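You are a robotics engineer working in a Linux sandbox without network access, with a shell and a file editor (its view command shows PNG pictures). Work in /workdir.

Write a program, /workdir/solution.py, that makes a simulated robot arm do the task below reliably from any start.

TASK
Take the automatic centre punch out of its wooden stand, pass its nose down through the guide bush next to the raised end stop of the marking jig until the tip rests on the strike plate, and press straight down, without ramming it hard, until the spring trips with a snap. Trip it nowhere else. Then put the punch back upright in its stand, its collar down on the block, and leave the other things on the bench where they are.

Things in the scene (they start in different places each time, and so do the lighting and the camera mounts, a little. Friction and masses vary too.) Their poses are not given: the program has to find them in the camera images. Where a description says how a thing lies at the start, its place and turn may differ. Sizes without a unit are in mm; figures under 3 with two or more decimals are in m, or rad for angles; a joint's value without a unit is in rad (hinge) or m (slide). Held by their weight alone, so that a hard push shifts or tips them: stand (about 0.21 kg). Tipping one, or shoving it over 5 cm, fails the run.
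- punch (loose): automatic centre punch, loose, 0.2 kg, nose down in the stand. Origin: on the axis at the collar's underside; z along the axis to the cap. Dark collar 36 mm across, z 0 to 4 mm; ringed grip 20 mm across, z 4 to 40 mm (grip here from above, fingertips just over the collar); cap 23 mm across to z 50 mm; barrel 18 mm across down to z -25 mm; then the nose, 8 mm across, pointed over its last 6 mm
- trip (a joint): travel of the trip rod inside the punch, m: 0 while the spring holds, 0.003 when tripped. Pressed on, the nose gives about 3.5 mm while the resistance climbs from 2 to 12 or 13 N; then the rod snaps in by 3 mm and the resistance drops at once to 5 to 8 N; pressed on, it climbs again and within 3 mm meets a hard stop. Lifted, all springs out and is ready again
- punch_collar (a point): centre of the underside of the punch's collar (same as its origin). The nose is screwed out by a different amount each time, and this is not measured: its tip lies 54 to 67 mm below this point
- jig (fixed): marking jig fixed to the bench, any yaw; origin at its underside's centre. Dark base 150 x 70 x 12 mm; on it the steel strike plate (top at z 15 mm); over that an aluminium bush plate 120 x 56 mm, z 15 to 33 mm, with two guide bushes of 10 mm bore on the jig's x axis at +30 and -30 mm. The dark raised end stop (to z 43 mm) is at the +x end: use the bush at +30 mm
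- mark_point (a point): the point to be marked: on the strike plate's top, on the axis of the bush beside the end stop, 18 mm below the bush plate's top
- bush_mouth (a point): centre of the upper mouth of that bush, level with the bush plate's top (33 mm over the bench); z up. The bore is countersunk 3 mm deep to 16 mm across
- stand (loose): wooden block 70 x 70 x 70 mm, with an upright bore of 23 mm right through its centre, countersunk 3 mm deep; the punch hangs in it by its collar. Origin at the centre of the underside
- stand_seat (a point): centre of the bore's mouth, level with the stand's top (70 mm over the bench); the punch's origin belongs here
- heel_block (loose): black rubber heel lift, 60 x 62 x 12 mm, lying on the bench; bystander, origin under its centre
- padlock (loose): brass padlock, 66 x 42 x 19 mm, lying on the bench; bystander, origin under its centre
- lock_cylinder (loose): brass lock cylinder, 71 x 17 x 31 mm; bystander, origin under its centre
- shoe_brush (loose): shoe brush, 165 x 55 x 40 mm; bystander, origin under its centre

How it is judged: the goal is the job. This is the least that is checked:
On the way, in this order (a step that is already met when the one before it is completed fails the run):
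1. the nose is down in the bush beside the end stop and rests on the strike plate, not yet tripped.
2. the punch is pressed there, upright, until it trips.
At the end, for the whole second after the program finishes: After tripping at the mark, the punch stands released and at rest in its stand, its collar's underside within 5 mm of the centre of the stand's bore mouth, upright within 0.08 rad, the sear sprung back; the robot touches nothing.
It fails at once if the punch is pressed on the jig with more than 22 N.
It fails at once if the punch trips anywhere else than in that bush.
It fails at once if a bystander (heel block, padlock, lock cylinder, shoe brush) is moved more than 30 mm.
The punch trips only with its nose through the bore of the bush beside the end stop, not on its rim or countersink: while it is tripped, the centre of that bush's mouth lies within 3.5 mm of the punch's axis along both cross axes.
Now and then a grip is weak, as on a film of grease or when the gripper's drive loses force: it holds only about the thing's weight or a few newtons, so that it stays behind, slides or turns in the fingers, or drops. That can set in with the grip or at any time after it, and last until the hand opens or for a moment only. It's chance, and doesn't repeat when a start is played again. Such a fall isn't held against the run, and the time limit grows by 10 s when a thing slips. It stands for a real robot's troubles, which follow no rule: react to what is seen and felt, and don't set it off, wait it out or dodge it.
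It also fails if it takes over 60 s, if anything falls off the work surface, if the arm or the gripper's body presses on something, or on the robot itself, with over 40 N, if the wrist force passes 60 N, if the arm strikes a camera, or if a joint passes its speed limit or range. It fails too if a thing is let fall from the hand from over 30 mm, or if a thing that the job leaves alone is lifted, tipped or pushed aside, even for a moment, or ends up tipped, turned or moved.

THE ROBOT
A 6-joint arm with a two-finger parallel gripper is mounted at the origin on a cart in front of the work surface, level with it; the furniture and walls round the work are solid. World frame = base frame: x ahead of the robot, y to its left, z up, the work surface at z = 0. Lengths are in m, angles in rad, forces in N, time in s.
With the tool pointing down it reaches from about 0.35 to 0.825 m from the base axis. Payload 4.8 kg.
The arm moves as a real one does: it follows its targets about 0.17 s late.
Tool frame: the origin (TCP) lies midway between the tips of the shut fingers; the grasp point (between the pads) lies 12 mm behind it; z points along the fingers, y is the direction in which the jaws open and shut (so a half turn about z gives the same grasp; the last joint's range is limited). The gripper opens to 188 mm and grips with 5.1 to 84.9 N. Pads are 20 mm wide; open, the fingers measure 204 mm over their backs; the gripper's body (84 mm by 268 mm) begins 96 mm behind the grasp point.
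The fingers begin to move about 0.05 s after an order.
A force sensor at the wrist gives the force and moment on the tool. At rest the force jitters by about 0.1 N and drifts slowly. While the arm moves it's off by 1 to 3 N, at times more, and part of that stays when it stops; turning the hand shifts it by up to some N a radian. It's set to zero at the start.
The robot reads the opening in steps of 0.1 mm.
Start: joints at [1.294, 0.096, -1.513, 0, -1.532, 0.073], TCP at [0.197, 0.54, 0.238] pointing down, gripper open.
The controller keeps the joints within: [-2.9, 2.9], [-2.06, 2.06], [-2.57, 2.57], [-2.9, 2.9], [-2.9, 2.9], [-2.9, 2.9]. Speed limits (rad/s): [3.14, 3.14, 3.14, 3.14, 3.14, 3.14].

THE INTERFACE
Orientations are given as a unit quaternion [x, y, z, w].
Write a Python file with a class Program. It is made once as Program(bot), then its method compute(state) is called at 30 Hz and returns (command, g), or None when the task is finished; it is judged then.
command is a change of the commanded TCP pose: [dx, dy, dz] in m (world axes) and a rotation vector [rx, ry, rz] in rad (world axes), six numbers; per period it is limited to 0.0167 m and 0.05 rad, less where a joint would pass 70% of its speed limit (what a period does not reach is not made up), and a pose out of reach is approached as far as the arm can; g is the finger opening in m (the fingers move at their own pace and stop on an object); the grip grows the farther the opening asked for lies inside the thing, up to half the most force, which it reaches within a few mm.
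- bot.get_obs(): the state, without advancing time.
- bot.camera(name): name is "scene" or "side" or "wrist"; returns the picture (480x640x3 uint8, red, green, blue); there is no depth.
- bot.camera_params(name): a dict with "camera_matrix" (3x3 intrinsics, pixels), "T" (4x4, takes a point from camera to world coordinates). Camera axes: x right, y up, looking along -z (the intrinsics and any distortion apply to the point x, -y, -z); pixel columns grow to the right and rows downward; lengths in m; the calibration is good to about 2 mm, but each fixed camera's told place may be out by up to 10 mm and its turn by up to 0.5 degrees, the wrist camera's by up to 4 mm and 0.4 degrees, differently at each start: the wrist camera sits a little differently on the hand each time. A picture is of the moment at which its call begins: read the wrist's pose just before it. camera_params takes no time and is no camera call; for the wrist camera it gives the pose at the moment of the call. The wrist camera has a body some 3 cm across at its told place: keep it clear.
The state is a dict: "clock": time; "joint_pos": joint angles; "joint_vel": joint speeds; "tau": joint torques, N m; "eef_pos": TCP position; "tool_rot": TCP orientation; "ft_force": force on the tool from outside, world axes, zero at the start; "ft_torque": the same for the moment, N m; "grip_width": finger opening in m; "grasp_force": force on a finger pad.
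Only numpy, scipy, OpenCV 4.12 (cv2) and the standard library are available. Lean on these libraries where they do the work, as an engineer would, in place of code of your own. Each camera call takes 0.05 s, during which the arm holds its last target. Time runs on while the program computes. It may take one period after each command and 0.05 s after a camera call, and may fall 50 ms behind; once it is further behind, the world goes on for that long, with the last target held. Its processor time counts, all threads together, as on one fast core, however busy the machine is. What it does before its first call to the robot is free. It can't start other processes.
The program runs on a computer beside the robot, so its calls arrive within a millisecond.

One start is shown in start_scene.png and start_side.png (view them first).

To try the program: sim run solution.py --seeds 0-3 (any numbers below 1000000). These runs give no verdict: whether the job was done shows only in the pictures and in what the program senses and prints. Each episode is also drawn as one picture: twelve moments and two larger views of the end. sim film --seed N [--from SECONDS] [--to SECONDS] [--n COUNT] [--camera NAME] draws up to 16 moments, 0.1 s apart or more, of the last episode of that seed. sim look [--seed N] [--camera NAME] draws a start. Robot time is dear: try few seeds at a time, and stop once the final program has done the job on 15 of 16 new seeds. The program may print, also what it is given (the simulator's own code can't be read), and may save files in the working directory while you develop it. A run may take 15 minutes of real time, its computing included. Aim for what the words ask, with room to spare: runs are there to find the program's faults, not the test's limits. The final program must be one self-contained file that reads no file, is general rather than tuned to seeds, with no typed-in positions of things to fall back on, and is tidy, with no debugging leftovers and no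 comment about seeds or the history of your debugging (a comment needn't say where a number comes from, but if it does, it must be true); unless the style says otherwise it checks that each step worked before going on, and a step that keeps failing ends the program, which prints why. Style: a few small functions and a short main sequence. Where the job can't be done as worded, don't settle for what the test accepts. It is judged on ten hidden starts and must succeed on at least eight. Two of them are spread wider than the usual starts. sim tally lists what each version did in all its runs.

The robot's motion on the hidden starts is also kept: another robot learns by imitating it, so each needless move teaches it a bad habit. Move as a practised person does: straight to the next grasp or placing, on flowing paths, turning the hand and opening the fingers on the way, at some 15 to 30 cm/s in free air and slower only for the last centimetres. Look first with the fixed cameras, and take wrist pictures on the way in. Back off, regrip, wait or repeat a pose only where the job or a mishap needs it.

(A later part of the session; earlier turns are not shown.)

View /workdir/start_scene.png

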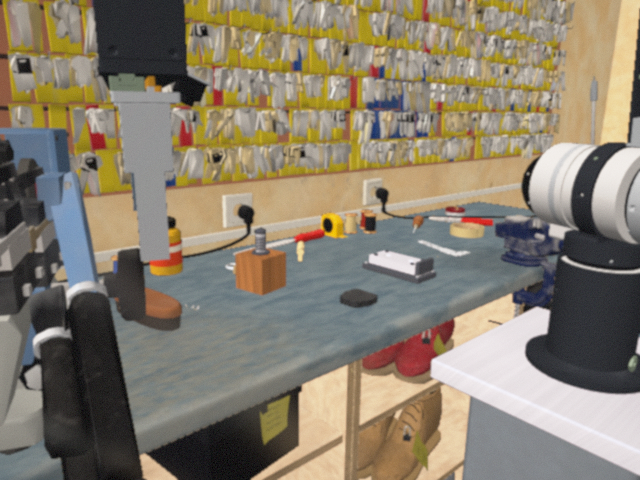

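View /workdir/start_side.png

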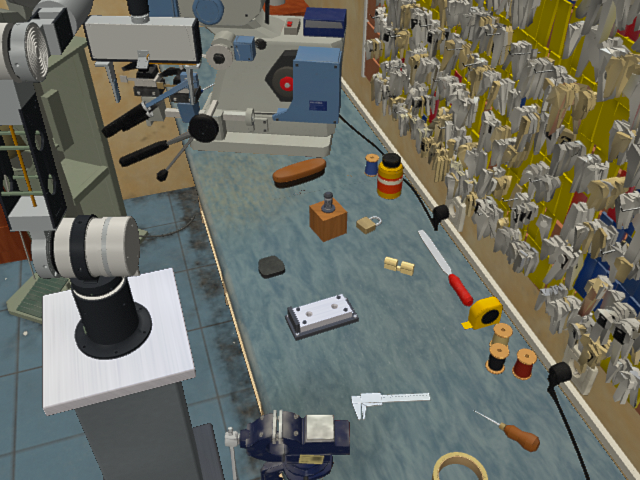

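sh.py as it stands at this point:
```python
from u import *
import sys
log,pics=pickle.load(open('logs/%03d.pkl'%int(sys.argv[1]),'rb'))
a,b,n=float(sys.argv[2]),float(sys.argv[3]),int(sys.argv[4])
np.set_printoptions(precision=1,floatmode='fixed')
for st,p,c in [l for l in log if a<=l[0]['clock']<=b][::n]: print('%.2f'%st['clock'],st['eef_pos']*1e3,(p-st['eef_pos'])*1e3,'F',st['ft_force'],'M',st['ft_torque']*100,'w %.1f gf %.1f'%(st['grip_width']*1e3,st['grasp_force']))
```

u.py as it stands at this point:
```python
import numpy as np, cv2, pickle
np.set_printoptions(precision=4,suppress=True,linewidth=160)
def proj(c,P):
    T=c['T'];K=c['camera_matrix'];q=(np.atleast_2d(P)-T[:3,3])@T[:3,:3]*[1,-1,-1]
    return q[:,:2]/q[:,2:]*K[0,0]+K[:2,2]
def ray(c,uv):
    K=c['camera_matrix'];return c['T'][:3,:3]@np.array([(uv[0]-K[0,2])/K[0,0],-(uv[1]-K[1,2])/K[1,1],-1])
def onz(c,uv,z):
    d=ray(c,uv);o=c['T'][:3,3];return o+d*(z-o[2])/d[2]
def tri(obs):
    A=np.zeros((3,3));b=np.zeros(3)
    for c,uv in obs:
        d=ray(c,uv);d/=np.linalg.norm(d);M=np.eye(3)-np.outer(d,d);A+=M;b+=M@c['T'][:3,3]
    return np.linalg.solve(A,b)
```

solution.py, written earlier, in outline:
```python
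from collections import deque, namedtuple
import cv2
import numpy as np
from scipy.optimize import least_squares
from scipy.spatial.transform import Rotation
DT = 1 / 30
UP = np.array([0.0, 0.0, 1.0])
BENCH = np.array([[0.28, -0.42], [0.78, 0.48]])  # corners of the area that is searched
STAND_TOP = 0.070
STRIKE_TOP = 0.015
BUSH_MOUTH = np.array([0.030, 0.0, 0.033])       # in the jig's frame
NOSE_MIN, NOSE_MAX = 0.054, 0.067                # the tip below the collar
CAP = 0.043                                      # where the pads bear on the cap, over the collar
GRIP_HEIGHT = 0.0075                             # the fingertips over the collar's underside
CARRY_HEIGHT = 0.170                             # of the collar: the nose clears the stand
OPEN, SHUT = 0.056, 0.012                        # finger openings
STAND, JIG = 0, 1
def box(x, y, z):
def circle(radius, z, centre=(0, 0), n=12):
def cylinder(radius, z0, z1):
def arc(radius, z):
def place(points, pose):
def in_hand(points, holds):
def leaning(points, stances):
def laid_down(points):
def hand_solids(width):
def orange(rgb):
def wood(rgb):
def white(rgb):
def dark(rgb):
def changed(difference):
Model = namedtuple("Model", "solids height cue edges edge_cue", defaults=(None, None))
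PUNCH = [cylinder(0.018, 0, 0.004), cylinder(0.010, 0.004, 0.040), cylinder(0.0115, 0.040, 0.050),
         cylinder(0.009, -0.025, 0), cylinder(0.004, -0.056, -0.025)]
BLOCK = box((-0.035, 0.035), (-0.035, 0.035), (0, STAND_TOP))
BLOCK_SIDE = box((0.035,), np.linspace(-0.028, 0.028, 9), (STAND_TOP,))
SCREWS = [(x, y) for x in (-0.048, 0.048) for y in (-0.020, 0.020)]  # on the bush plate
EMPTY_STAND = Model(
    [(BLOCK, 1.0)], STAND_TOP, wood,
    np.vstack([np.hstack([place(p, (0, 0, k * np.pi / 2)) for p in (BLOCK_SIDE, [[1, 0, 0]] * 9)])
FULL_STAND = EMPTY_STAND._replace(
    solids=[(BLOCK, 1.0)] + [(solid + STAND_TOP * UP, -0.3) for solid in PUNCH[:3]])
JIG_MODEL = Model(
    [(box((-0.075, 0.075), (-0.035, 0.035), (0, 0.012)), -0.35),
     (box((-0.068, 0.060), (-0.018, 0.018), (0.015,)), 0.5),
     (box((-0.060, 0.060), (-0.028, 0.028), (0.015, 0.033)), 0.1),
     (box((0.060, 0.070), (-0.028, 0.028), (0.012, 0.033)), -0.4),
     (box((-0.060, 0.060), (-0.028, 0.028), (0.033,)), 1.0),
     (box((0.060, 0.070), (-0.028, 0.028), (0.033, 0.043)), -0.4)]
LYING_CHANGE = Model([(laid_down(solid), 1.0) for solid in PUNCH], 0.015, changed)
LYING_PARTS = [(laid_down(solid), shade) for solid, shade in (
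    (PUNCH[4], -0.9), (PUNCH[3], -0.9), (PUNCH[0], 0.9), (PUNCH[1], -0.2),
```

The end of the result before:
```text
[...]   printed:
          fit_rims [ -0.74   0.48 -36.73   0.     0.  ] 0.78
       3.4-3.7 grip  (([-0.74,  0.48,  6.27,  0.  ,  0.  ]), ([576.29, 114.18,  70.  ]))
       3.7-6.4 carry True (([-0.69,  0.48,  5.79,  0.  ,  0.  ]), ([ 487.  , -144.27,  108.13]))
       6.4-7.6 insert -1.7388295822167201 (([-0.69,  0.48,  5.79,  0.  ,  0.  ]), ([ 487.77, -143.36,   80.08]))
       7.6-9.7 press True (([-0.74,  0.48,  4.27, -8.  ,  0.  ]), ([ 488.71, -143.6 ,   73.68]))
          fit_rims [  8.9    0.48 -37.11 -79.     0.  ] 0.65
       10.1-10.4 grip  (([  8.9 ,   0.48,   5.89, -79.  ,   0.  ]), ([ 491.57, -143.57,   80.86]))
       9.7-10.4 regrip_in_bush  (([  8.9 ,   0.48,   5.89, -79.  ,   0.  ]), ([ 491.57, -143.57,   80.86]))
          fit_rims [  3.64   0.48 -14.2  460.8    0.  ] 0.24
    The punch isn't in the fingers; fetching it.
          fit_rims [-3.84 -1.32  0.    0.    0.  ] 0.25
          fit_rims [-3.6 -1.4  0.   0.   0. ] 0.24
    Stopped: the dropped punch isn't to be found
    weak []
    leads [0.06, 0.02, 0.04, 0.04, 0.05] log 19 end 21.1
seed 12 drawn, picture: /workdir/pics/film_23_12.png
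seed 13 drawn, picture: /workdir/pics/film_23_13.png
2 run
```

```bash
cd /workdir; python3 sh.py 18 8.2 10.6 1; python3 sh.py 16 3.6 5.6 2; python3 -c "
from u import *
o=[]
for k,ts in ((17,(14,16.5)),(16,(5.6,12)),(19,(13.5,22))):
  log,pics=pickle.load(open('logs/%03d.pkl'%k,'rb'));print([(p[0][0],round(p[1]['clock'],1)) for p in pics])
  for t in ts: o.append(min([p for p in pics if p[0]=='wrist'],key=lambda p:abs(p[1]['clock']-t))[3][:,:,::-1])
  o.append(cv2.resize([p for p in pics if p[0]=='side'][1][3][120:360,180:500,::-1],None,fx=2,fy=2))
cv2.imwrite('m.png',np.vstack([np.hstack(o[i:i+3]) for i in (0,3,6)]))"
```

View /workdir/m.png

```text
8.21 [486.8 -36.7  77.8] [-0.4 -0.4 -1.4] F [-0.5  0.9  6.7] M [18.8  7.1 -0.4] w 20.1 gf 42.5
8.24 [486.8 -36.7  77.6] [-0.5 -0.5 -1.4] F [-0.2  1.3  6.7] M [21.6  6.1  1.9] w 20.1 gf 42.5
8.28 [486.8 -36.8  77.4] [-0.5 -0.4 -1.5] F [-0.4  0.6  7.4] M [21.9  6.1  2.1] w 20.1 gf 42.5
8.31 [486.9 -36.8  77.3] [-0.6 -0.4 -1.5] F [-0.4  0.8  7.8] M [23.0  4.2  2.0] w 20.1 gf 42.4
8.34 [487.0 -36.8  77.2] [-0.7 -0.4 -1.6] F [-0.6  0.9  8.0] M [23.0  3.5  0.9] w 20.1 gf 42.4
8.38 [487.1 -36.8  77.1] [-0.7 -0.3 -1.7] F [-0.5  0.7  8.2] M [23.9  4.3 -0.2] w 20.1 gf 42.4
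8.41 [487.2 -36.8  76.9] [-0.8 -0.3 -1.8] F [-0.5  0.8  8.8] M [22.2  4.3  0.3] w 20.1 gf 42.4
8.44 [487.2 -36.8  76.8] [-0.9 -0.3 -1.9] F [-0.5  1.0  8.9] M [23.0  4.6  1.0] w 20.1 gf 42.4
8.47 [487.4 -36.8  76.7] [-1.0 -0.3 -2.0] F [-0.6  1.2  9.0] M [25.6 -3.6  2.1] w 20.8 gf 12.1
8.51 [487.6 -36.9  76.6] [-1.3 -0.2 -2.0] F [-0.0  0.3  6.5] M [-5.9 -1.3  1.3] w 21.6 gf 2.4
8.54 [487.7 -37.0  76.1] [-1.3 -0.1 -1.7] F [0.2 0.2 6.0] M [-4.2 -0.3  0.8] w 21.9 gf 3.4
8.57 [487.1 -37.0  75.7] [-0.8 -0.2 -1.6] F [-0.5  0.2  7.2] M [-4.6  2.0  0.9] w 22.0 gf 3.8
8.61 [487.0 -37.0  75.6] [-0.6 -0.1 -1.6] F [-0.4  0.3  7.4] M [-2.7 -3.3  2.7] w 22.2 gf 4.0
8.64 [487.2 -37.0  75.5] [-0.8 -0.1 -1.7] F [-0.1  0.4  8.3] M [-3.6  0.7  1.9] w 22.2 gf 4.1
8.68 [487.2 -37.0  75.4] [-0.9 -0.1 -1.9] F [-0.8  0.5  8.5] M [-1.9  6.0  2.6] w 22.2 gf 4.2
8.71 [487.2 -37.0  75.2] [-0.8 -0.1 -1.9] F [-0.6  0.3  8.7] M [-1.3  7.0  1.4] w 22.2 gf 4.4
8.74 [487.3 -37.0  75.1] [-0.9 -0.1 -2.0] F [-0.5  0.7  9.2] M [-2.8  8.3  1.5] w 22.2 gf 4.5
8.78 [487.3 -37.0  75.0] [-1.0 -0.1 -2.1] F [-0.7  0.6  9.5] M [-2.1  9.0  1.5] w 22.2 gf 4.7
8.81 [487.4 -37.0  74.9] [-1.0 -0.1 -2.1] F [-0.7  0.5 10.0] M [-2.7 11.0  3.2] w 22.2 gf 4.9
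8.84 [487.4 -37.0  74.8] [-1.0 -0.1 -2.2] F [-0.9  0.6 10.2] M [-1.6 11.2  1.8] w 22.2 gf 5.0
8.88 [487.4 -37.1  74.6] [-1.1 -0.1 -2.3] F [-1.0  0.4 10.6] M [-1.5 10.3  3.0] w 22.2 gf 5.2
8.91 [487.5 -37.0  74.5] [-1.1 -0.1 -2.4] F [-1.0  0.4 10.9] M [-1.5 13.3  1.7] w 22.2 gf 5.3
8.94 [487.5 -37.1  74.4] [-1.2 -0.1 -2.4] F [-1.0  0.3 11.3] M [-0.5 13.7  3.0] w 22.3 gf 5.5
8.97 [487.6 -37.0  74.2] [-1.2 -0.1 -2.4] F [-0.6  0.4  9.5] M [-4.0  9.1  2.0] w 22.3 gf 4.2
9.01 [487.3 -37.0  73.5] [-1.0 -0.2 -1.9] F [-0.1  0.0  6.0] M [-3.8  0.7  3.1] w 22.3 gf 2.9
9.09 [487.1 -37.0  72.8] [-0.8 -0.2 -1.3] F [0.1 0.4 8.2] M [-0.1 -0.7  2.5] w 22.3 gf 3.8
9.12 [487.2 -37.0  72.7] [-0.8 -0.1 -1.5] F [-0.3  0.2  8.3] M [-1.3  3.4  1.6] w 22.3 gf 3.9
9.16 [487.1 -37.0  72.6] [-0.8 -0.2 -1.6] F [-0.7  0.4  8.2] M [1.5 6.6 1.8] w 22.3 gf 4.0
9.19 [487.3 -37.0  72.6] [-0.9 -0.1 -1.8] F [-0.5  0.3  8.7] M [0.3 5.3 1.6] w 22.3 gf 4.0
9.22 [487.4 -37.0  72.5] [-1.0 -0.1 -1.9] F [-0.5  0.2  8.9] M [0.4 7.9 1.9] w 22.3 gf 4.1
9.26 [487.4 -37.0  72.4] [-1.0 -0.1 -2.0] F [-0.4  0.3  9.1] M [1.3 7.9 1.5] w 22.3 gf 4.3
9.29 [487.3 -37.0  72.2] [-0.9 -0.1 -2.0] F [-0.6  0.5  9.6] M [ 1.8 10.2  1.0] w 22.3 gf 4.6
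9.32 [487.3 -37.0  72.0] [-0.9 -0.1 -2.0] F [-0.6  0.5 10.1] M [1.8 9.6 2.6] w 22.3 gf 4.8
9.36 [487.4 -37.0  72.0] [-1.0 -0.1 -2.1] F [-0.6  0.4 10.3] M [ 2.4 10.8  1.2] w 22.3 gf 4.9
9.39 [487.4 -37.0  71.8] [-1.1 -0.1 -2.2] F [-0.7  0.4 10.7] M [ 1.7 11.3  1.0] w 22.3 gf 5.0
9.43 [487.5 -37.0  71.7] [-1.1 -0.1 -2.3] F [-1.0  0.3 10.8] M [ 2.5 12.8  2.5] w 22.3 gf 5.2
9.46 [487.5 -37.0  71.6] [-1.1 -0.1 -2.3] F [-0.8  0.3 11.3] M [ 2.5 14.2  1.9] w 22.3 gf 5.4
9.49 [487.5 -37.0  71.5] [-1.2 -0.1 -2.3] F [-0.8  0.4 11.6] M [ 3.0 14.2  1.1] w 22.3 gf 5.5
9.53 [487.6 -37.0  71.3] [-1.2 -0.1 -2.3] F [-0.7  0.1 11.8] M [ 4.0 16.3  2.3] w 22.3 gf 5.7
9.56 [487.6 -37.1  71.2] [-1.3 -0.1 -2.3] F [-0.6  0.2 12.1] M [ 3.7 16.2  0.3] w 22.3 gf 5.8
9.59 [487.7 -37.0  71.1] [-1.3 -0.1 -2.4] F [-0.8  0.3 12.4] M [ 4.3 17.9  0.9] w 22.3 gf 6.0
9.62 [487.7 -37.0  71.0] [-1.4 -0.1 -2.4] F [-0.8  0.3 12.8] M [ 3.6 19.5  1.6] w 22.3 gf 6.1
9.66 [487.8 -37.0  70.9] [-1.4 -0.1 -2.4] F [-0.8  0.2 12.9] M [ 4.1 19.8 -0.5] w 22.3 gf 6.2
9.69 [487.8 -37.0  70.9] [-1.5 -0.1 -2.5] F [-0.9  0.2 13.0] M [ 3.5 21.3  1.7] w 22.3 gf 6.3
9.72 [487.8 -37.1  70.8] [-1.5 -0.1 -2.5] F [-0.9  0.1 13.3] M [ 3.7 21.1  1.0] w 22.3 gf 6.4
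9.76 [487.9 -37.1  70.7] [-1.5 -0.1 -2.6] F [-1.2  0.2 14.1] M [ 4.0 22.5  1.9] w 22.3 gf 6.8
9.79 [488.0 -37.1  70.7] [-1.6 -0.1 -2.7] F [-1.0  0.4 14.2] M [ 4.6 22.4  0.1] w 22.3 gf 6.9
9.82 [488.0 -37.1  70.6] [-1.7 -0.1 -2.3] F [-1.1  0.3 14.8] M [ 3.2 24.8  1.6] w 22.3 gf 7.2
9.86 [488.1 -37.1  70.6] [-1.8 -0.0 -1.4] F [-1.3  0.2 15.4] M [ 4.8 25.4  0.6] w 22.3 gf 7.4
9.89 [488.2 -37.1  70.6] [-2.0 -0.0 -0.2] F [-1.0  0.2 15.3] M [ 5.7 21.5  1.9] w 23.1 gf 7.4
9.93 [488.3 -37.1  70.5] [-2.2 -0.0  1.5] F [-0.5  1.2 13.6] M [-13.7   7.6   1.3] w 27.5 gf 6.4
9.96 [488.5 -37.0  70.2] [-2.4 -0.1  4.1] F [0.1 2.8 8.4] M [17.9 -4.0  3.2] w 33.7 gf 3.0
9.99 [488.9 -36.7  69.4] [-3.0 -0.3  7.0] F [-0.3 -0.7  6.2] M [ 7.9 -4.8  2.6] w 40.9 gf 2.3
10.03 [489.7 -36.7  68.9] [-3.9 -0.3  9.5] F [-0.1  0.2  3.0] M [10.0 -4.4  1.9] w 48.0 gf 1.3
10.06 [489.7 -36.9  68.8] [-3.9 -0.1 11.1] F [ 1.0 -0.7  0.6] M [-6.5 -9.1  1.0] w 52.0 gf 0.1
10.09 [488.1 -37.0  68.7] [-2.5 -0.0 12.3] F [-0.2 -0.1 -0.6] M [ 1.6 -4.4  1.5] w 54.1 gf 0.3
10.12 [486.4 -37.1  68.7] [-0.7  0.1 13.0] F [ 0.8  0.1 -0.3] M [-4.4 -6.4  1.5] w 55.0 gf 0.1
10.16 [484.4 -37.2  68.9] [ 1.3  0.2 12.8] F [-0.2  0.7 -0.7] M [-0.0 -2.2  0.9] w 55.5 gf 0.1
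10.19 [482.6 -37.4  69.6] [ 3.0  0.4 12.1] F [-0.5 -0.1 -0.3] M [-0.2  1.2 -0.0] w 55.7 gf 0.1
10.22 [481.4 -37.5  70.6] [ 4.3  0.5 11.0] F [-0.4  0.2 -1.3] M [-1.7  1.8  0.5] w 55.8 gf 0.1
10.26 [480.7 -37.6  72.1] [4.9 0.6 9.6] F [-0.5  0.7 -0.4] M [-1.8  2.0  1.3] w 56.0 gf 0.1
10.29 [480.6 -37.7  73.6] [5.0 0.7 8.0] F [-0.2  0.2 -0.8] M [0.3 1.6 1.2] w 56.0 gf 0.1
10.32 [481.0 -37.8  75.0] [4.6 0.8 6.7] F [ 0.7  0.5 -0.1] M [ 4.0 -1.1 -0.6] w 55.1 gf 0.2
10.36 [481.6 -37.9  76.0] [4.1 0.9 5.6] F [-0.3  0.7  0.1] M [ 1.9 -2.5  1.2] w 50.8 gf 0.1
10.39 [482.2 -38.0  76.9] [3.4 1.0 4.8] F [-0.4  0.5  0.5] M [ 1.2 -2.7  0.0] w 44.5 gf 0.1
10.43 [482.9 -38.0  77.7] [2.7 1.0 4.0] F [0.4 0.4 0.1] M [ -0.3 -12.5   0.9] w 37.3 gf 0.1
10.46 [483.1 -38.1  78.3] [2.6 1.1 3.4] F [-0.1  0.6  0.4] M [-2.0 -6.2  2.1] w 29.7 gf 0.0
10.49 [483.1 -38.1  78.8] [2.5 1.1 2.9] F [-0.5  3.1  0.6] M [-6.0  0.2  1.6] w 22.0 gf 2.5
10.53 [483.2 -38.3  79.2] [2.4 1.4 3.2] F [-0.3  0.6 -0.3] M [ 3.4 -4.0  0.6] w 20.1 gf 42.5
3.61 [485.0  95.3  77.1] [-0.3 -0.9  0.4] F [-0.1 -0.6  0.2] M [ 0.1 -0.5 -2.1] w 55.1 gf 0.0
3.67 [485.0  95.7  76.3] [-0.2 -1.3  1.2] F [-0.4  0.2  0.3] M [-0.1 -2.1 -0.5] w 44.5 gf 0.0
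3.74 [484.9  95.9  75.9] [-0.2 -1.5  1.6] F [-0.3  0.1  0.2] M [-0.2 -1.5  0.0] w 29.7 gf 0.0
3.81 [484.9  96.0  75.8] [-0.2 -1.6  1.7] F [ 0.0 -0.1  0.1] M [-0.2 -1.3 -0.5] w 17.0 gf 0.0
3.88 [484.9  95.9  75.7] [-0.2 -1.5  1.8] F [ 0.1 -0.4  0.3] M [-10.0  -4.6   1.0] w 13.2 gf 0.1
3.94 [484.9  95.9  75.6] [-0.2 -1.5  1.9] F [ 0.2 -0.3  0.5] M [-6.7 -3.8  0.4] w 12.3 gf 0.1
4.01 [484.9  95.9  75.6] [-0.2 -1.5  1.9] F [ 0.2 -0.4  0.5] M [-7.8 -7.1 -0.0] w 12.1 gf 0.2
4.08 [484.9  95.9  75.5] [-0.2 -1.5  2.0] F [ 0.2 -0.5  0.6] M [-9.4 -7.3  0.9] w 12.1 gf 0.2
4.14 [484.9  95.9  75.6] [-0.2 -1.5  1.9] F [ 0.2 -0.5  0.6] M [-8.6 -7.7  1.2] w 12.0 gf 0.2
4.21 [484.8  95.9  75.5] [-0.1 -1.6  2.0] F [ 0.1 -0.1  0.3] M [ 1.1 -5.0 -0.7] w 12.9 gf 0.0
4.28 [484.7  95.9  75.3] [ 0.0 -1.5  2.2] F [-0.1 -0.1  0.1] M [-2.4 -1.5 -1.0] w 23.5 gf 0.0
4.34 [484.7  95.9  75.3] [ 0.1 -1.5  2.2] F [-0.1  0.1  0.3] M [ 0.6  0.0 -1.2] w 38.3 gf 0.0
4.41 [484.6  95.9  75.3] [ 0.1 -1.5  2.2] F [ 0.0 -0.0  0.4] M [-0.9 -1.1  0.5] w 51.1 gf 0.0
4.47 [484.7  95.9  75.3] [ 0.1 -1.5  3.1] F [ 0.1 -0.0  0.4] M [-2.5 -1.9  2.6] w 54.8 gf 0.0
4.54 [484.7  95.9  75.3] [ 0.1 -1.5  5.5] F [0.0 0.0 0.3] M [-1.7 -0.9 -0.4] w 55.7 gf 0.0
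4.61 [484.7  95.9  75.3] [ 0.1 -1.5  9.9] F [-0.1  0.1  0.3] M [-0.5 -0.1 -0.9] w 56.0 gf 0.0
4.67 [484.1  95.7  75.4] [ 0.6 -1.4 17.2] F [ 0.5  0.1 -0.3] M [ 1.5 -9.0  0.4] w 56.0 gf 0.0
4.74 [482.0  95.1  76.9] [ 2.8 -0.8 26.4] F [-0.4  0.5 -1.6] M [-0.6  0.5  1.1] w 56.0 gf 0.0
4.81 [480.7  94.8  82.1] [ 4.0 -0.4 33.7] F [-0.8  0.3 -1.4] M [-3.3  1.5  1.1] w 56.0 gf 0.0
4.88 [481.4  95.0  91.5] [ 3.3 -0.6 35.4] F [ 0.3 -0.2 -0.7] M [-2.3  2.8  0.4] w 56.0 gf 0.0
4.94 [483.4  95.6 103.3] [ 1.3 -1.2 33.4] F [ 1.3 -0.7 -0.4] M [-1.1 -1.9 -0.2] w 56.0 gf 0.0
5.01 [485.1  96.0 115.3] [-0.4 -1.7 29.7] F [-0.0 -1.5  0.2] M [-1.4 -2.0  0.6] w 56.0 gf 0.0
5.08 [486.2  96.2 126.5] [-1.5 -1.8 25.5] F [-1.2 -0.5  0.8] M [ 0.6 -2.1 -1.2] w 56.0 gf 0.0
5.14 [486.6  95.5 136.3] [-1.9 -1.1 21.2] F [-0.5  0.6  1.0] M [-2.0 -0.7  0.7] w 56.0 gf 0.0
5.21 [486.7  94.8 144.7] [-2.0 -0.4 17.0] F [-0.4  0.6  0.0] M [-0.8 -0.9 -0.5] w 56.0 gf 0.0
5.28 [486.6  94.2 151.7] [-1.8  0.2 12.7] F [ 0.1 -0.6  0.4] M [-1.5  0.7  0.4] w 56.0 gf 0.0
5.34 [486.3  93.8 157.1] [-1.5  0.6  7.9] F [-0.5  0.3  0.6] M [-2.3 -0.2 -0.3] w 56.0 gf 0.0
5.41 [486.0  93.5 161.2] [-1.2  0.9  3.8] F [-0.3 -0.3  0.8] M [-1.0 -0.5 -0.8] w 56.0 gf 0.0
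5.47 [485.7  93.4 163.7] [-1.0  1.0  1.3] F [-0.2 -0.2  0.5] M [-1.1 -1.0 -0.4] w 56.0 gf 0.0
5.54 [485.4  93.3 164.7] [-0.7  1.1  0.3] F [-0.1  0.2  0.4] M [-0.3 -0.4  1.1] w 56.0 gf 0.0
[('s', 0.0), ('w', 1.9), ('w', 2.2), ('w', 2.5), ('w', 2.8), ('w', 3.1), ('w', 3.9), ('w', 4.3), ('w', 4.7), ('w', 5.1), ('w', 7.2), ('w', 7.6), ('w', 7.9), ('w', 8.2), ('w', 8.6), ('w', 8.9), ('w', 9.2), ('w', 11.3), ('w', 12.3), ('w', 13.0), ('w', 14.3), ('s', 14.8), ('w', 16.7)]
[('s', 0.0), ('w', 1.8), ('w', 2.1), ('w', 2.4), ('w', 2.7), ('w', 3.1), ('w', 5.6), ('s', 6.0), ('s', 7.6), ('s', 9.9), ('w', 11.6)]
[('s', 0.0), ('w', 1.7), ('w', 2.0), ('w', 2.4), ('w', 2.7), ('w', 3.0), ('w', 3.7), ('w', 4.3), ('w', 5.0), ('w', 5.3), ('w', 5.6), ('w', 5.9), ('w', 6.2), ('w', 7.6), ('w', 8.9), ('w', 10.4), ('w', 11.0), ('w', 11.6), ('w', 11.9), ('w', 12.2), ('w', 12.6), ('w', 14.2), ('s', 14.7), ('s', 16.6), ('s', 19.2), ('w', 21.1)]
```

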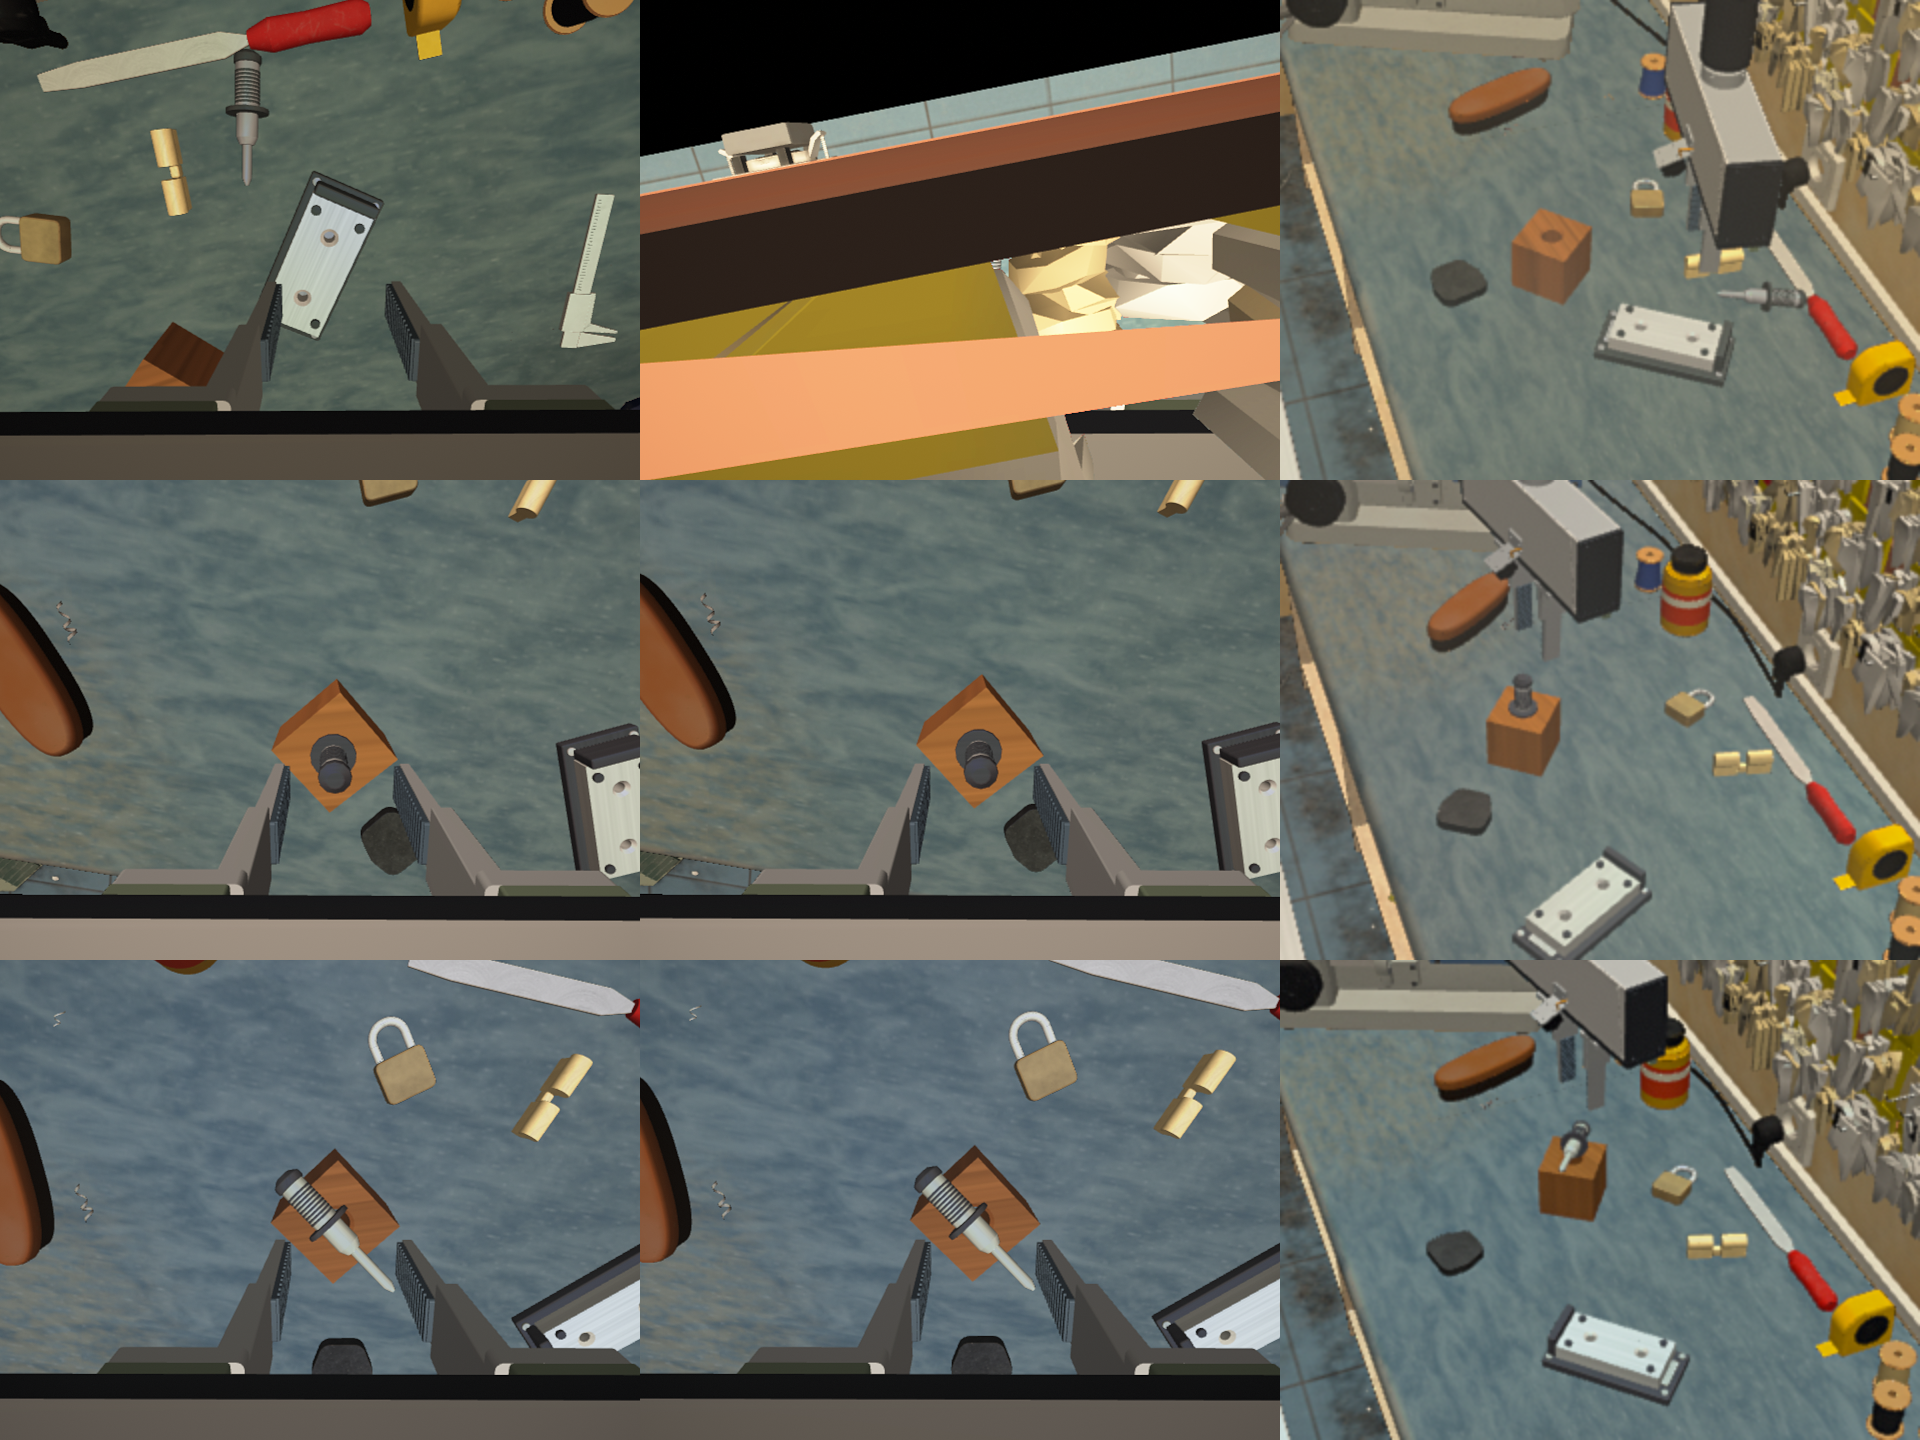

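```bash
cd /workdir; cat > t7.py <<'E'
from u import *
from solution import *
import sys
np.set_printoptions(precision=1)
out=[]
for k in map(int,sys.argv[1:]):
  log,pics=pickle.load(open('logs/%03d.pkl'%k,'rb'));p=pics[0]
  S=Survey([search_bench(View(p[3],p[2]['camera_matrix'],p[2]['T']),FULL_STAND,np.pi/2)[0]],0);print(k,S.poses[0]*1e3)
  for n,st,c,im in pics[1:]:
    if st['clock']>4.3 or st['grip_width']<.03: break
    v=View(im,c['camera_matrix'],c['T']@S.correction());Rr=Rotation.from_quat(st['tool_rot'])
    for so in hand_solids(st['grip_width']): v.hide(Rr.apply(so)+st['eef_pos'])
    S.measure(v,FULL_STAND,0,1)
    print('  %.2f'%st['clock'],S.tracked,S.poses[0]*1e3,S.mount*1e3,[ '%.2f'%np.median(abs(misfit(s,S.poses[0],S.mount))*.6) for s in S.sights])
    o=im[:,:,::-1].copy()
    if S.tracked[0]:
      for q in S.sights[-1][3]: cv2.circle(o,tuple(np.int32(q+.5)),1,(0,255,0),-1)
    out.append(o)
out=(out+[out[0]*0]*6)[:6]
cv2.imwrite('m.png',np.vstack([np.hstack(out[:3]),np.hstack(out[3:])]))
E
python3 t7.py 16; python3 sh.py 18 0 20 1 | awk -F'F \\[' '{split($2,a,"]"); n=split(a[1],b," "); if (b[3]>9 && $1+0>10.5) print}'
```

View /workdir/m.png

```text
16 [470.  102.  942.5]
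  1.79 [np.False_] [470.  102.  942.5] [0. 0. 0. 0. 0. 0.] []
  2.11 [np.True_] [469.1  80.1 905.5] [-0.1 -0.2  7.9 -0.4 -1.6  0.9] ['0.56']
  2.42 [np.True_] [468.8  82.2 891.4] [-0.6  0.2  6.6 -0.1 -0.7  0.9] ['0.63', '0.41']
  2.74 [np.True_] [484.7  94.4 897.3] [-7.3  0.1 14.9 53.8 -1.1 -0.7] ['0.73', '0.67', '0.40']
  3.06 [np.False_] [484.7  94.4 897.3] [-7.3  0.1 14.9 53.8 -1.1 -0.7] ['0.73', '0.67', '0.40']
12.71 [557.3 119.3 117.0] [ -1.5   0.3 -12.0] F [-1.9  3.7 19.6] M [42.1  5.2  3.5] w 17.7 gf 13.1
12.74 [557.5 120.0 117.0] [ -1.7  -0.4 -12.0] F [-1.6  3.2 17.8] M [32.7 12.4  2.1] w 23.8 gf 5.2
12.78 [558.0 120.2 116.5] [ -2.1  -0.6 -11.5] F [-4.3  3.2 29.5] M [ 0.7 41.5  1.4] w 31.0 gf 10.7
12.81 [559.5 119.2 116.0] [ -3.6   0.4 -10.9] F [-0.9  2.2 22.0] M [-18.8  -3.9 -13.5] w 38.6 gf 5.9
```

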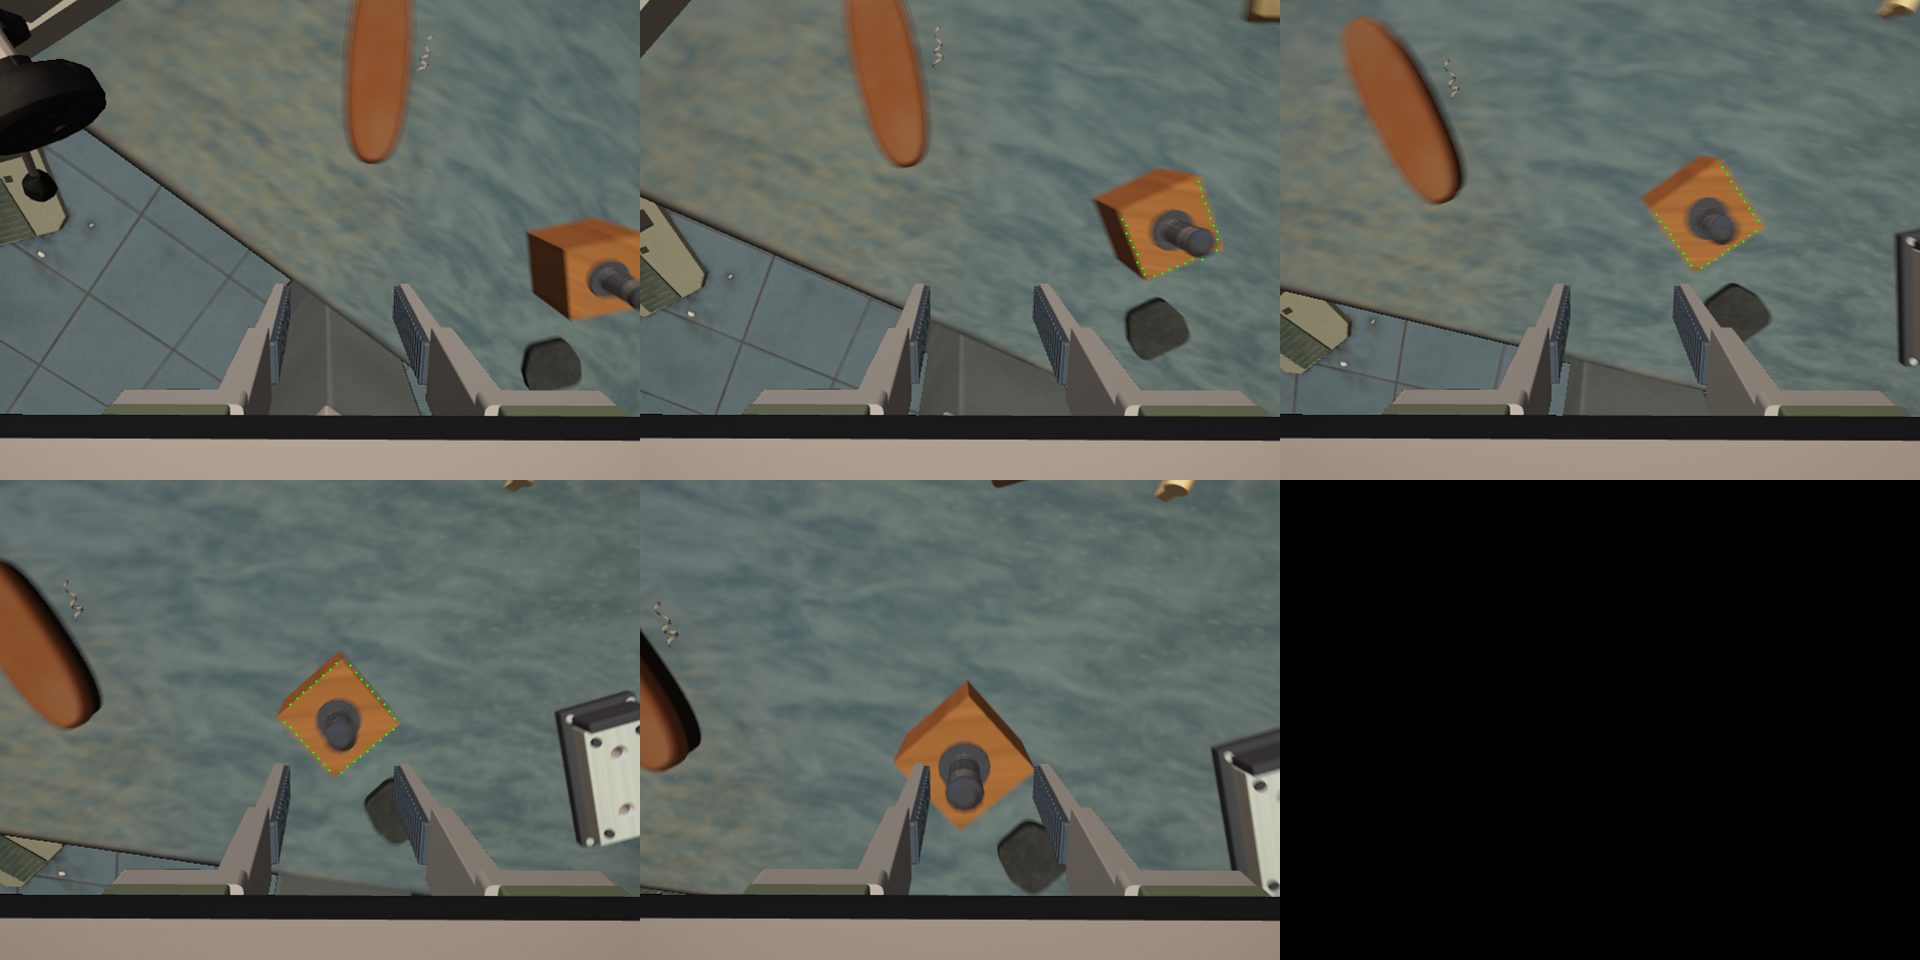

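```bash
cd /workdir; cat > t8.py <<'E'
from u import *
from solution import *
np.set_printoptions(precision=1)
out=[]
for k in (0,1,2,3,4,5,7,8,9,10,16,17,18,19):
  log,pics=pickle.load(open('logs/%03d.pkl'%k,'rb'))
  n,st,c,im=[p for p in pics if p[0]=='wrist'][0]
  o=cv2.resize(im[265:385,250:440,::-1],None,fx=2.5,fy=2.5,interpolation=cv2.INTER_CUBIC)
  v=View(im,c['camera_matrix'],c['T']);Rr=Rotation.from_quat(st['tool_rot']);w=st['grip_width']/2
  for p in (v.project(Rr.apply(box((.01,),(-w-.003,-w,w,w+.003),(0,-.05)))+st['eef_pos'])-[250,265]+.5)*2.5: cv2.circle(o,tuple(np.int32(p)),2,(0,0,255),-1)
  out.append(o)
out+=[out[0]*0]*2
cv2.imwrite('m.png',np.vstack([np.hstack(out[i:i+4]) for i in range(0,16,4)]))
E
python3 t8.py
```

View /workdir/m.png

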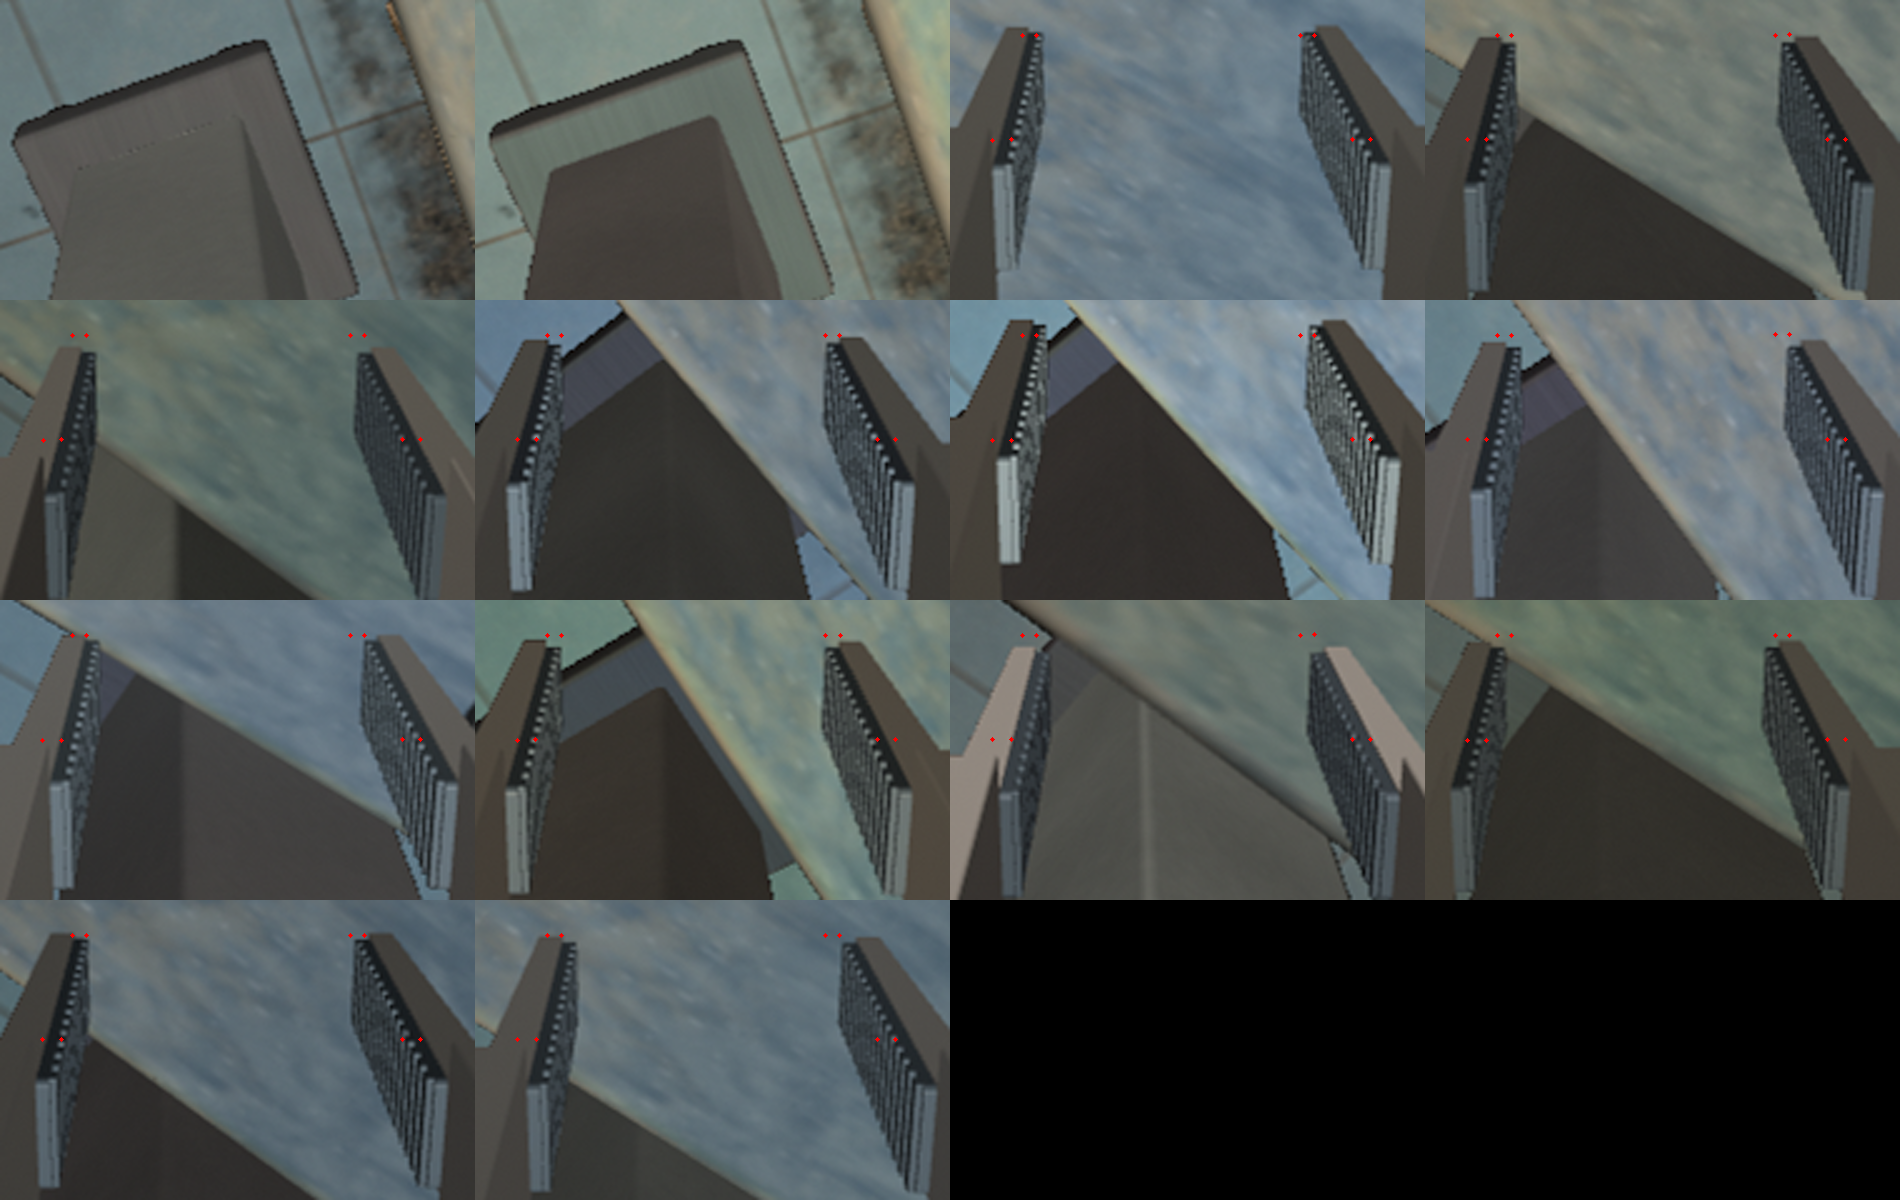

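```bash
cd /workdir; cat > t9.py <<'E'
from u import *
from solution import *
import sys,time
np.set_printoptions(precision=1)
def slope(view,dx,dy):
    grey = np.log(np.float32(cv2.cvtColor(view.image, cv2.COLOR_RGB2GRAY)) + 10)
    return np.tanh(cv2.Sobel(cv2.GaussianBlur(grey, (0, 0), 0.7), -1, dx, dy))
def pads(v,hand,w,t,L,X=.01):
    gx,gy=slope(v,1,0),slope(v,0,1)
    sides=np.array([np.c_[np.full(8,X),np.full(8,s*(w+t)),np.linspace(-.005,-L+.005,8)] for s in(-1,1)])
    ends=np.array([box((x,),[s*(w+t*k) for s in(-1,1) for k in(.35,.7)],(z,)) for x,z in((X,0),(X,-L),(-X,-L))])
    def sc(d):
        def at(g,P):
            uv=np.float32(v.project(hand(P.reshape(-1,3)-d[:,None])));return cv2.remap(g,uv,None,cv2.INTER_LINEAR).reshape(len(d),len(P),-1)
        a=at(gx,sides).mean(2);b=at(gy,ends)
        return (a[:,1]-a[:,0]-.5*b[:,0].mean(1)+.5*b[:,1].mean(1)+.3*abs(b[:,2]).mean(1))/3.3
    best=np.zeros(3);steps=np.array([.0006,.0006,.002]);counts=np.array([10,10,2])
    for _ in range(3):
        tries=np.stack(np.meshgrid(*[b+s*np.arange(-n,n+1) for b,s,n in zip(best,steps,counts)]),-1).reshape(-1,3)
        s=sc(tries);best=tries[s.argmax()];steps=steps/2.5;counts=np.minimum(counts,3)
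    return best,s.max()
D=[]
for k in (2,3,4,5,7,8,9,10,16,17,18,19):
  log,pics=pickle.load(open('logs/%03d.pkl'%k,'rb'))
  D.append((k,[p for p in pics if p[0]=='wrist' and p[1]['clock']<4.3]))
def vh(p):
    Rm=Rotation.from_quat(p[1]['tool_rot']).as_matrix();return View(p[3],p[2]['camera_matrix'],p[2]['T'].copy()),(lambda P:P@Rm.T+p[1]['eef_pos']),Rm
if len(sys.argv)<2:
 for t in (.003,.0035,.004):
  for L in (.058,.059,.06,.061,.062,.063):
    r=[pads(*vh(ps[2])[:2],ps[2][1]['grip_width']/2,t,L) for k,ps in D];print(t,L,'%.3f'%np.mean([x[1] for x in r]),np.mean([x[0] for x in r],0)*1e3,np.std([x[0] for x in r],0)*1e3)
else:
 t,L=float(sys.argv[1]),float(sys.argv[2])
 for k,ps in D:
  r=[pads(*vh(p)[:2],p[1]['grip_width']/2,t,L) for p in ps if p[1]['grip_width']>.05]
  print(k,*['%s %.2f'%(x[0]*1e3,x[1]) for x in r]);d=np.median([x[0] for x in r],0)
  g=[p for p in ps if p[1]['grip_width']<.03]
  if g:
    v,hand,Rm=vh(g[0]);v.T[:3,3]+=Rm@d;z=g[0][1]['eef_pos'][2]-.07
    h,s=fit_rims(v,lambda h:hand(in_hand(RIMS,h)),np.array([0,0,z-CAP,0,0]),(.0005,.0007,.001,0,0),(9,5,5,0,0));print('      punch',(h-[0,0,z-CAP,0,0])*1e3,'%.2f'%s)
E
python3 t9.py
```

```text
0.003 0.058 0.805 [ 1.2 -1.2  2.7] [1.7 1.3 2. ]
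0.003 0.059 0.840 [ 1.2 -1.2  2.2] [1.7 1.3 2.2]
0.003 0.06 0.860 [ 1.4 -1.2  1.3] [1.7 1.3 2. ]
0.003 0.061 0.864 [ 1.4 -1.2  0.4] [1.6 1.3 1.9]
0.003 0.062 0.856 [ 1.4 -1.3  0. ] [1.7 1.3 1.8]
0.003 0.063 0.839 [ 1.5 -1.3 -0.6] [1.7 1.3 1.7]
0.0035 0.058 0.784 [ 2.6 -1.4 -2.2] [1.7 1.3 2.1]
0.0035 0.059 0.812 [ 2.3 -1.4 -0.3] [1.8 1.3 2. ]
0.0035 0.06 0.851 [ 2.5 -1.4 -1.2] [1.7 1.3 1.8]
0.0035 0.061 0.867 [ 2.6 -1.4 -2.4] [1.8 1.3 1.8]
0.0035 0.062 0.867 [ 2.7 -1.4 -3.3] [1.8 1.4 1.9]
0.0035 0.063 0.852 [ 2.7 -1.4 -3.5] [1.8 1.3 2. ]
0.004 0.058 0.780 [ 3.8 -1.6 -4.2] [1.7 1.3 1.2]
0.004 0.059 0.771 [ 3.6 -1.6 -3.6] [1.8 1.4 1.9]
0.004 0.06 0.813 [ 3.4 -1.6 -3. ] [1.7 1.4 1.9]
0.004 0.061 0.854 [ 3.5 -1.6 -4. ] [1.7 1.4 1.6]
0.004 0.062 0.865 [ 3.6 -1.6 -4.9] [1.7 1.4 1.2]
0.004 0.063 0.852 [ 3.6 -1.6 -5.5] [1.7 1.4 0.8]
```

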